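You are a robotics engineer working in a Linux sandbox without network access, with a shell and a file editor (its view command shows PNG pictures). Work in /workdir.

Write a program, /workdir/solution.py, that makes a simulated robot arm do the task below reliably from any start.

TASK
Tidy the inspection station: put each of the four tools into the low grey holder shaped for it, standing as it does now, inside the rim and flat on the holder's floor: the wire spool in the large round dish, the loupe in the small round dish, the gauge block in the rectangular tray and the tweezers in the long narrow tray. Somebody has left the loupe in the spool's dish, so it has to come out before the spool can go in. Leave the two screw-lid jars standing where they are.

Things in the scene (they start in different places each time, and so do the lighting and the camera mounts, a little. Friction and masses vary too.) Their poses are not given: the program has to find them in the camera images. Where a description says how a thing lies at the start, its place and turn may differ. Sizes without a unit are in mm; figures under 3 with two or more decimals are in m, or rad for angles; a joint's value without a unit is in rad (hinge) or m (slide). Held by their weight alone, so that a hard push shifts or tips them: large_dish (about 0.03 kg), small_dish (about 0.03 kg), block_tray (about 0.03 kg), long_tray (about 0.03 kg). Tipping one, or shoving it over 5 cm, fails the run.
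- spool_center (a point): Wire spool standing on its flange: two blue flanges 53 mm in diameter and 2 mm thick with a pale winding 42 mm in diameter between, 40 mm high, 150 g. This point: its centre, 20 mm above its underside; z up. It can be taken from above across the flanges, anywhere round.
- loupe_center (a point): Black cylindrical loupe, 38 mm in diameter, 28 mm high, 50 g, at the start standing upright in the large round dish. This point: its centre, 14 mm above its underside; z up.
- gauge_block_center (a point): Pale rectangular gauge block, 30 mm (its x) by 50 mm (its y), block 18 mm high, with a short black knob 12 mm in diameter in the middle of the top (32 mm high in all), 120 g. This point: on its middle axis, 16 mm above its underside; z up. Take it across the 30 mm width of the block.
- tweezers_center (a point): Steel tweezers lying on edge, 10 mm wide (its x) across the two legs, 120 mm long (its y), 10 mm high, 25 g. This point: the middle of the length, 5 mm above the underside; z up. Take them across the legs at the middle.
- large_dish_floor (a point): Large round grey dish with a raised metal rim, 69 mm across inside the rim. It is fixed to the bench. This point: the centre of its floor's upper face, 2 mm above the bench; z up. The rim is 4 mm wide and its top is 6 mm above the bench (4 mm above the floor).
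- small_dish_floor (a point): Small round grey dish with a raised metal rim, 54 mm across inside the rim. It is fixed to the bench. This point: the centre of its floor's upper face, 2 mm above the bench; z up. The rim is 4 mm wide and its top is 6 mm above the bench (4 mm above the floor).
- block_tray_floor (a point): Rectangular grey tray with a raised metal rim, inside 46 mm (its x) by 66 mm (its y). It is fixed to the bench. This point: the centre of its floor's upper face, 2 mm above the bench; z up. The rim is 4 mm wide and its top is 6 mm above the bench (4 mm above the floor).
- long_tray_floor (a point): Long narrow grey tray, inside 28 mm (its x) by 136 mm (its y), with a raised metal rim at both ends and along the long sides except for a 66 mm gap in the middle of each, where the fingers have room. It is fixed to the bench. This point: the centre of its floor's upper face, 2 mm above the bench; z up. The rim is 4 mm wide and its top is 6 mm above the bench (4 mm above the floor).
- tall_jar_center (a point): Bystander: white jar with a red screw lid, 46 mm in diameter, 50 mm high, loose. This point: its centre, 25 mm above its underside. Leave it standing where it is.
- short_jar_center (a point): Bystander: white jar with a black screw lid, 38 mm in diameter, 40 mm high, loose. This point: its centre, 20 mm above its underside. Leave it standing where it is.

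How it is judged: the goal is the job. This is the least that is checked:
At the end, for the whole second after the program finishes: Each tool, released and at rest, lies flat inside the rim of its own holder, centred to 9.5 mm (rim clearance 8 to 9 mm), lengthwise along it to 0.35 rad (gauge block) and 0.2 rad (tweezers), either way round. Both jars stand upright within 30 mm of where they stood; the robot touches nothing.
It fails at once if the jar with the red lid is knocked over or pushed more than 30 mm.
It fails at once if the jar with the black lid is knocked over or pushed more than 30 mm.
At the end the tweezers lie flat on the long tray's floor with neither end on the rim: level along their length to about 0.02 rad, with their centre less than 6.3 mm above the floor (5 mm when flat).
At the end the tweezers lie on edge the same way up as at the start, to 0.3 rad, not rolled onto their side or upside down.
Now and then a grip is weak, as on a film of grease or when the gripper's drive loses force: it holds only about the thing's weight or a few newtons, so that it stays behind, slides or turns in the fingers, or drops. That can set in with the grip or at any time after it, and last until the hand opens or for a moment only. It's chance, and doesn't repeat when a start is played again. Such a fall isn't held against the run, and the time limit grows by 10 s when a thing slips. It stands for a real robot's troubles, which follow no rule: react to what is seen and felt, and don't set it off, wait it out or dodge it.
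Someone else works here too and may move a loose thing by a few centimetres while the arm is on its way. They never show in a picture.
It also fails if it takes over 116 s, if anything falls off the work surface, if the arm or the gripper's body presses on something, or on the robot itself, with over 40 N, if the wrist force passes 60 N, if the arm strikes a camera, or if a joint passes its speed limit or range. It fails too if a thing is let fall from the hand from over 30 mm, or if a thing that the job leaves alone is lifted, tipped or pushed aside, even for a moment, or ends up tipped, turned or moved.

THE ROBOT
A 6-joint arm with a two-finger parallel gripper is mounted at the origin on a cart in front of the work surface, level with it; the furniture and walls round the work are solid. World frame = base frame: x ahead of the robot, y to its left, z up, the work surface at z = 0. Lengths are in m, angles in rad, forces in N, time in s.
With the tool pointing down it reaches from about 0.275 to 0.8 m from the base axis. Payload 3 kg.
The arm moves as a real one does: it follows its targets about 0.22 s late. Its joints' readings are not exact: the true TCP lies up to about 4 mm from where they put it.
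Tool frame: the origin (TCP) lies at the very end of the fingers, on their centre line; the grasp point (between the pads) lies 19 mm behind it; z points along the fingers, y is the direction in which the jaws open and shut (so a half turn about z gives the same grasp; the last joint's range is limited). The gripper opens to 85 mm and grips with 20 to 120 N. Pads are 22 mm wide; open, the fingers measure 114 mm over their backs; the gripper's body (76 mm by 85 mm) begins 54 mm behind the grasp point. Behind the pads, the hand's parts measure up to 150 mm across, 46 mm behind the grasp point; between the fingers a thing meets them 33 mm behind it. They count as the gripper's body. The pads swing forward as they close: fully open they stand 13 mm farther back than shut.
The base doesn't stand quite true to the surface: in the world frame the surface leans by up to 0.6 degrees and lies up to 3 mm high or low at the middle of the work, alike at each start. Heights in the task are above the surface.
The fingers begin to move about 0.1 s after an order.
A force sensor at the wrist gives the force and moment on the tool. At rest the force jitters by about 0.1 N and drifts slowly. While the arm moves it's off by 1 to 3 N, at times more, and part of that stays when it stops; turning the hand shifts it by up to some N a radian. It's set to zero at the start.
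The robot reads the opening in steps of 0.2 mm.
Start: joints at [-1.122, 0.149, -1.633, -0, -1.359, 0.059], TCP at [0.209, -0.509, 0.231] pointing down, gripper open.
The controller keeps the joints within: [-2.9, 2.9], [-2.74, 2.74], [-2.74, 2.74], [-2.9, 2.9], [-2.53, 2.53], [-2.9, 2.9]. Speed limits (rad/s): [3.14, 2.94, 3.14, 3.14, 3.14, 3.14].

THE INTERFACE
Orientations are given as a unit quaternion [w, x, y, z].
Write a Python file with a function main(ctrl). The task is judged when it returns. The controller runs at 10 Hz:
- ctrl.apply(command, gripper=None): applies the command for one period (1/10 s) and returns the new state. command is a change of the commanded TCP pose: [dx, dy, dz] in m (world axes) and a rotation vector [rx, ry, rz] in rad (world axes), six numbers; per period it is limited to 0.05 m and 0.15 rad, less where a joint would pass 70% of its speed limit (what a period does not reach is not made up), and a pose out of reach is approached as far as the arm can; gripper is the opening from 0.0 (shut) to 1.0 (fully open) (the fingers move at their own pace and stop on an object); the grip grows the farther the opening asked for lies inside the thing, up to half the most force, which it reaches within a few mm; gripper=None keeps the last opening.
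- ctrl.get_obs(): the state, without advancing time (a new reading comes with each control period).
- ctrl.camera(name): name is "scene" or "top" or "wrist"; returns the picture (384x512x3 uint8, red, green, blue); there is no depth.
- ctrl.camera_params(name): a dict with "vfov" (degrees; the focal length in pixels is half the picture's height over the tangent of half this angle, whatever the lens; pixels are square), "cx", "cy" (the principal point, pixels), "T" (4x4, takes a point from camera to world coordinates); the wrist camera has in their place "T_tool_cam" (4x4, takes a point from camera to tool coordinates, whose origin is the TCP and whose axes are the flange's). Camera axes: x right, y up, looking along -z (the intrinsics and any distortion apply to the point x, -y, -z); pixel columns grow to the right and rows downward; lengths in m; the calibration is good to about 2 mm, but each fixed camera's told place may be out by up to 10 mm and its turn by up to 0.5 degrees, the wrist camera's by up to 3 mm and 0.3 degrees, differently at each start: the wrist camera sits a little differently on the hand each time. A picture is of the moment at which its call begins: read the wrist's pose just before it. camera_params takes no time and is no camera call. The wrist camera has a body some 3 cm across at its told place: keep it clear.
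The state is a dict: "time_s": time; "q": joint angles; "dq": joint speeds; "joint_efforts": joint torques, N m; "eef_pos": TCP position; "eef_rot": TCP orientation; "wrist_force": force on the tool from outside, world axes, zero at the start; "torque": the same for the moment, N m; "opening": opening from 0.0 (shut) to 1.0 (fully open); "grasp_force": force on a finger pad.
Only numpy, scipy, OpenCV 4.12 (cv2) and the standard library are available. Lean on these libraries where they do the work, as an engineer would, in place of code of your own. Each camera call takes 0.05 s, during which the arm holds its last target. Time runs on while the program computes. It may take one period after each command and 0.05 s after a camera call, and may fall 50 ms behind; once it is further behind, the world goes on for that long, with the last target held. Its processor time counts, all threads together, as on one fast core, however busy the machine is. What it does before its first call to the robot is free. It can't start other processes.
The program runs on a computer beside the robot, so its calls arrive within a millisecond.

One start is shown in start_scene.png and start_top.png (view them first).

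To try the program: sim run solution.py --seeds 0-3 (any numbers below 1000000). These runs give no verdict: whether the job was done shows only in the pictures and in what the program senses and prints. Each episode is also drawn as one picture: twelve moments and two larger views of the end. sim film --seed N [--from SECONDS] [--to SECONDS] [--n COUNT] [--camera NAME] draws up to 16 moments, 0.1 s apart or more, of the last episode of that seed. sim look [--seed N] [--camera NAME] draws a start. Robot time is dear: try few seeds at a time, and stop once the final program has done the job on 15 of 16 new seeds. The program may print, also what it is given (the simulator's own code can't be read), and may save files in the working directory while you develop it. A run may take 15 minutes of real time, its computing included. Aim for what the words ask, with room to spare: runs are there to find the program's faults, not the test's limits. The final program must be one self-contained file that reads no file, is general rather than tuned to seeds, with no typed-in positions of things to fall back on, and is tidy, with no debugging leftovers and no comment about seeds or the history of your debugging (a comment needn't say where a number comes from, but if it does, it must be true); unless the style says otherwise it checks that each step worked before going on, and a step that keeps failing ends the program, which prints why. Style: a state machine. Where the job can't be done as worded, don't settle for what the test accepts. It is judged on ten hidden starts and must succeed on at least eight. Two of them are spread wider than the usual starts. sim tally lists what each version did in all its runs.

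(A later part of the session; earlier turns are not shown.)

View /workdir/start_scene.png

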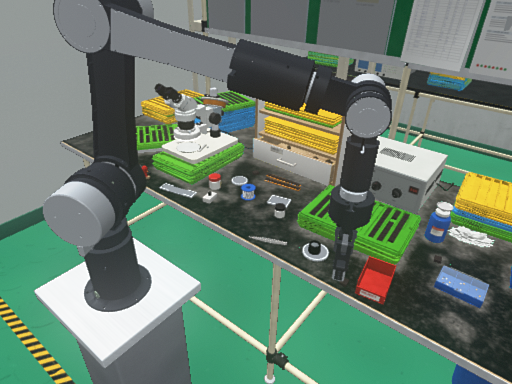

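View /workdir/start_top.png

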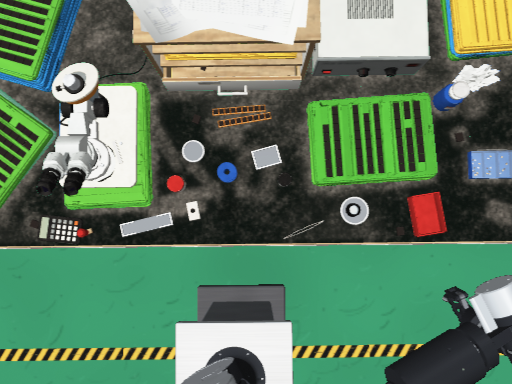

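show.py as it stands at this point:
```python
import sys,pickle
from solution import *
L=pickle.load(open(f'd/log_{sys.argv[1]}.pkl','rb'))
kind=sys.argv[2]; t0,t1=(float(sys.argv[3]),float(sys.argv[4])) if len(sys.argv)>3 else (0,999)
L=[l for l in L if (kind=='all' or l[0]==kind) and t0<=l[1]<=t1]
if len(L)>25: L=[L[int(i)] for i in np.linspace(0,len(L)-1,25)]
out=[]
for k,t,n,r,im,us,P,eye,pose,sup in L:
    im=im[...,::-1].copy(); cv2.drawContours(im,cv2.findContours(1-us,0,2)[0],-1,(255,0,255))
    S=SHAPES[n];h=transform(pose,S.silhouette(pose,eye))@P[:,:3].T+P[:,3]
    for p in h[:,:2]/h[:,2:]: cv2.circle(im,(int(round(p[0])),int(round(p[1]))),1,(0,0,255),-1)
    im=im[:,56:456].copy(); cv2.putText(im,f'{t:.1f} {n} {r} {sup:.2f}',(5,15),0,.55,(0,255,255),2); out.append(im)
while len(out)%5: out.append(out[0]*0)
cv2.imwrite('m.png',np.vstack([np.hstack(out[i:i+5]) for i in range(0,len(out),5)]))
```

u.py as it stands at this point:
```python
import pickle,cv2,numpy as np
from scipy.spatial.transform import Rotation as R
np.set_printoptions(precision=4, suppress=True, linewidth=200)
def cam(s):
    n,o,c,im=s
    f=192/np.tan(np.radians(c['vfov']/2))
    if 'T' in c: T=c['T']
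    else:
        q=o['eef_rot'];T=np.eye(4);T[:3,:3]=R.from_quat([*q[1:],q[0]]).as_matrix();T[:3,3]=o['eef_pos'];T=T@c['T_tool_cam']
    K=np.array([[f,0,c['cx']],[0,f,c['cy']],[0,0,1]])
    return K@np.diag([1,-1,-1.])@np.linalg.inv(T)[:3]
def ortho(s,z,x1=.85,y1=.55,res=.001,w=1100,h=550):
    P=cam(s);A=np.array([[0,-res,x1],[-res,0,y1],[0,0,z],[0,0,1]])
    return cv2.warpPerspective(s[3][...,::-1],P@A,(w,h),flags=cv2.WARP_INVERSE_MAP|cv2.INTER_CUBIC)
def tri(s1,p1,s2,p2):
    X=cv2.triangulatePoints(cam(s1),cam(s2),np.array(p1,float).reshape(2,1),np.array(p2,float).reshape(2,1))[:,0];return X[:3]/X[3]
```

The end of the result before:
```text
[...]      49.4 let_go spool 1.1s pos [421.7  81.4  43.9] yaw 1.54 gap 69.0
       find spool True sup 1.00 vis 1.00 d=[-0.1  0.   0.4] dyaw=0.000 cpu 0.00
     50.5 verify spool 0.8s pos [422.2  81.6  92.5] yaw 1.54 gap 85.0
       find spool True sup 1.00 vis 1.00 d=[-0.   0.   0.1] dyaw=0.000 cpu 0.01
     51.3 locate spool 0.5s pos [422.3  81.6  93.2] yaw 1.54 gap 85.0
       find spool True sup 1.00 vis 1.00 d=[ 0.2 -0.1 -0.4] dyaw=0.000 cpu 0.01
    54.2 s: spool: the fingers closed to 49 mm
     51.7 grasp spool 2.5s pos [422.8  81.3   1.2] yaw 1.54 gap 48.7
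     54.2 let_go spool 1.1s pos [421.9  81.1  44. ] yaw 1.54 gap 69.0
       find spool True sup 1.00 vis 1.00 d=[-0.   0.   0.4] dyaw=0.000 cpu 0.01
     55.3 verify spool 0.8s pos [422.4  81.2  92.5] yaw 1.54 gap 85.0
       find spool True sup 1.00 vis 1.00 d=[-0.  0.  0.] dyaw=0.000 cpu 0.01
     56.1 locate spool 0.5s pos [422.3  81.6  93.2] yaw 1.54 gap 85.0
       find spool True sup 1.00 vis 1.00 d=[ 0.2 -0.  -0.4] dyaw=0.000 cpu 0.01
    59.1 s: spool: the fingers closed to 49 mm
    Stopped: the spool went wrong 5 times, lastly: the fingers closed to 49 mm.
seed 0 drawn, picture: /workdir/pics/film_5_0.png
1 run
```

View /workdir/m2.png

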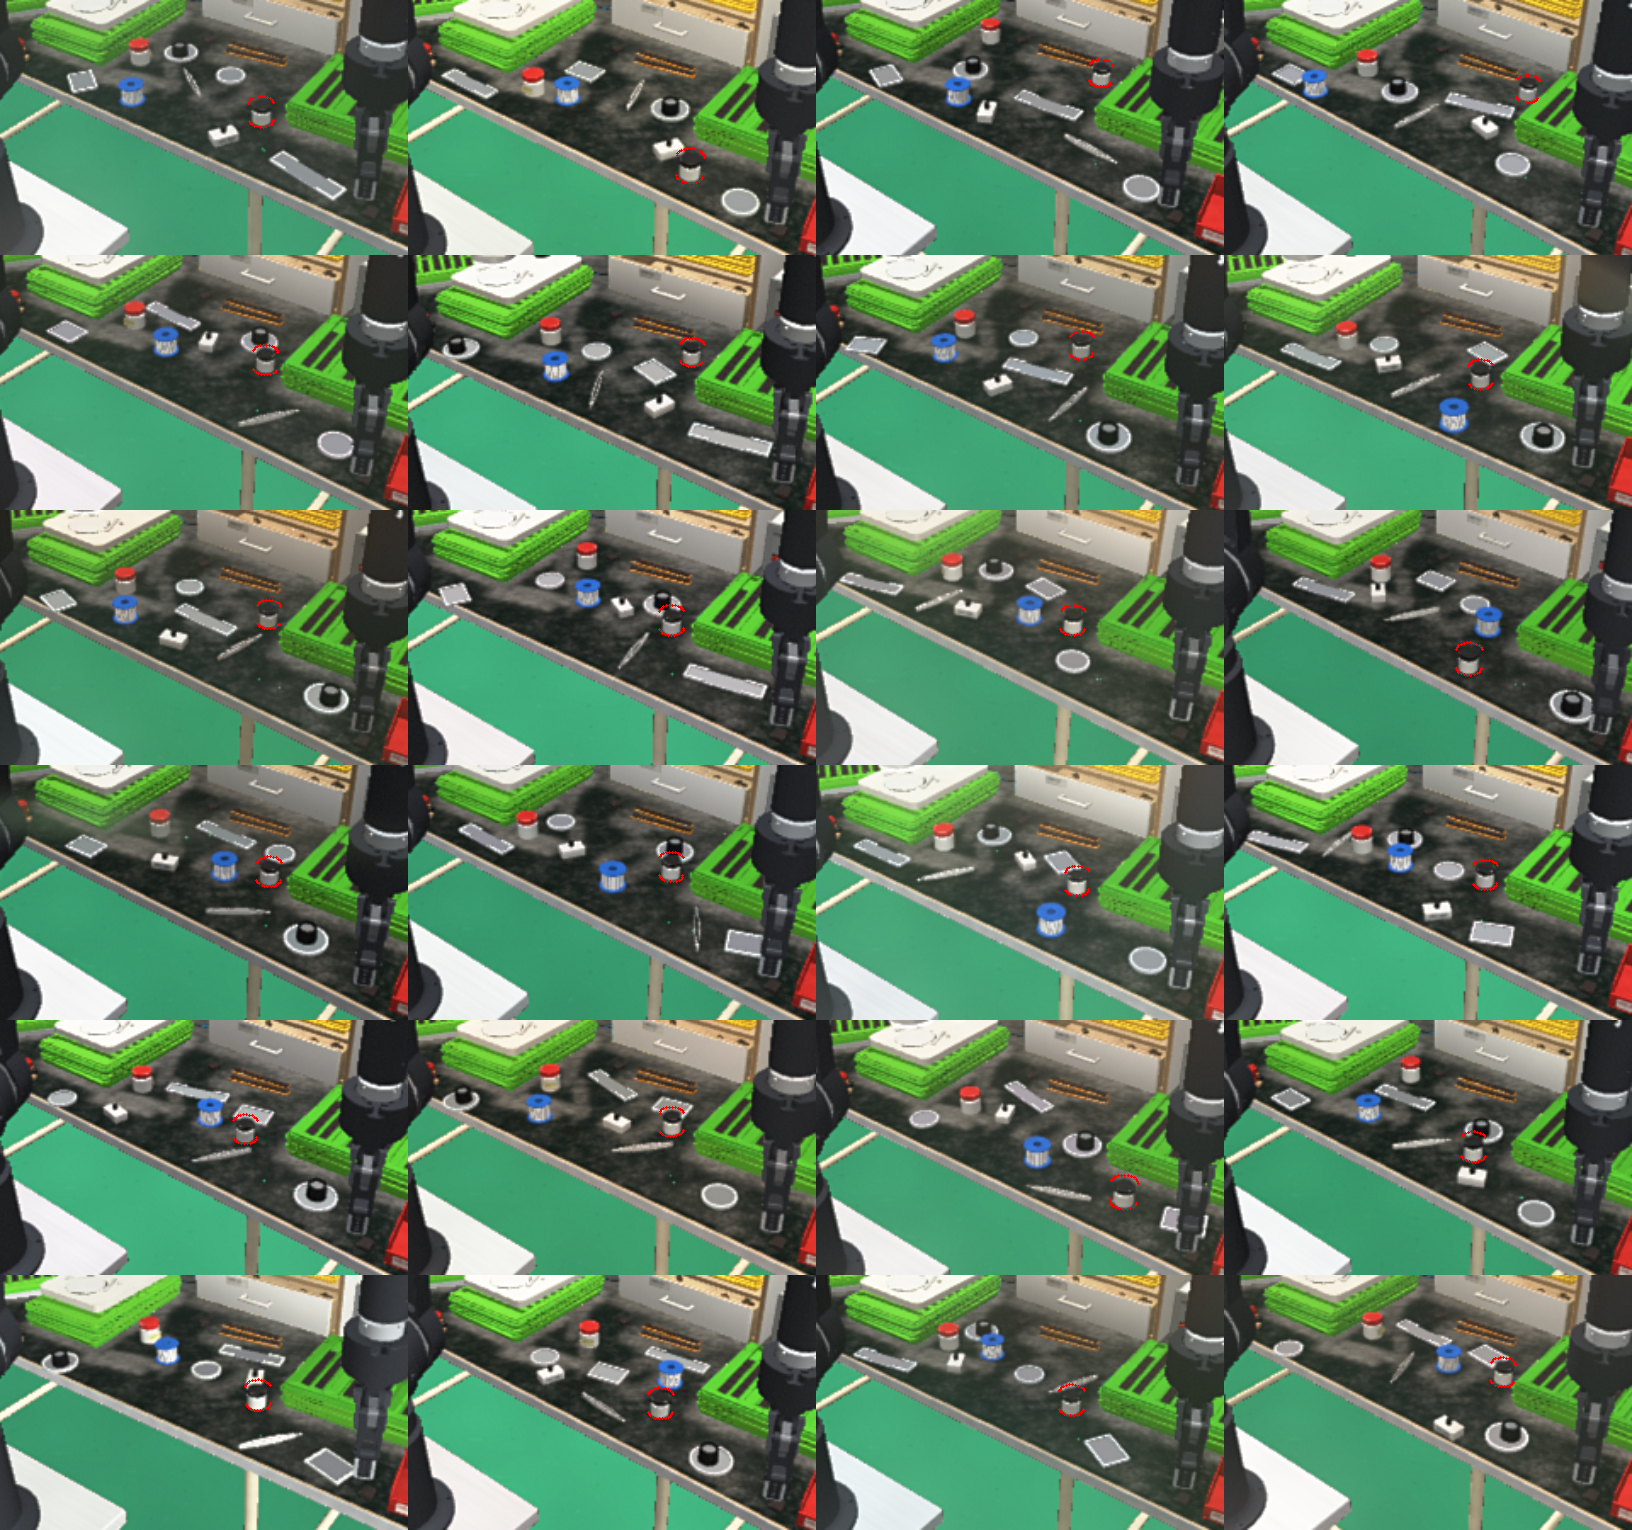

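```bash
cd /workdir; python3 show.py 250928 all 0 40; python3 - <<'E'
from u import *
log,sh=pickle.load(open('d/e1.pkl','rb'))
for s in [s for s in sh if s[0]=='wrist'][1:10]+[sh[0]]:
    im=s[3].astype(float); g=im[...,0]
    # bench edge: beige strip -> top boundary
    xs=[];ys=[]
    for x in range(4,508,6):
        col=(im[:,x,1]-im[:,x,0]); 
        lo=0 if s[0]=='wrist' else 235
        gr=np.flatnonzero(col[lo:]>70)+lo
        gr=[r for r in gr if r<378 and (col[r:r+5]>60).all()]
        if len(gr)==0: continue
        r=gr[0]
        if r<8 or (s[0]=='wrist' and r>245) or im[r-4:r,x,0].max()<150: continue
        p=col[r-3:r+3]; xs.append(x); ys.append(r+3-np.clip((p-0)/col[r+3],0,1).sum())
    if len(xs)>40:
        xs=np.array(xs)-256;c=np.polyfit(xs,ys,2);print(s[0],len(xs),'row',c[2]-s[2]['cy'],'sag',c[0]*256**2, np.std(np.polyval(c,xs)-ys))
E
```

View /workdir/m.png

```text
wrist 84 row -26.38662614020484 sag 0.00698797000449029 0.2153785458081889
wrist 56 row -1.547703636500529 sag 0.08169016363087954 0.20253831000452732
wrist 53 row 20.759752106904784 sag 0.0107390672961968 0.17788966262710423
wrist 69 row -59.92805546332083 sag 0.10620623114357813 0.18799150234967485
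wrist 64 row -39.33166056149611 sag -0.027677739568756105 0.21717991807496095
wrist 84 row -40.648187230794605 sag 0.012563029752487357 0.21071240328246602
top 84 row 65.66824577528891 sag 0.1768730131030186 0.2940122086857258
```

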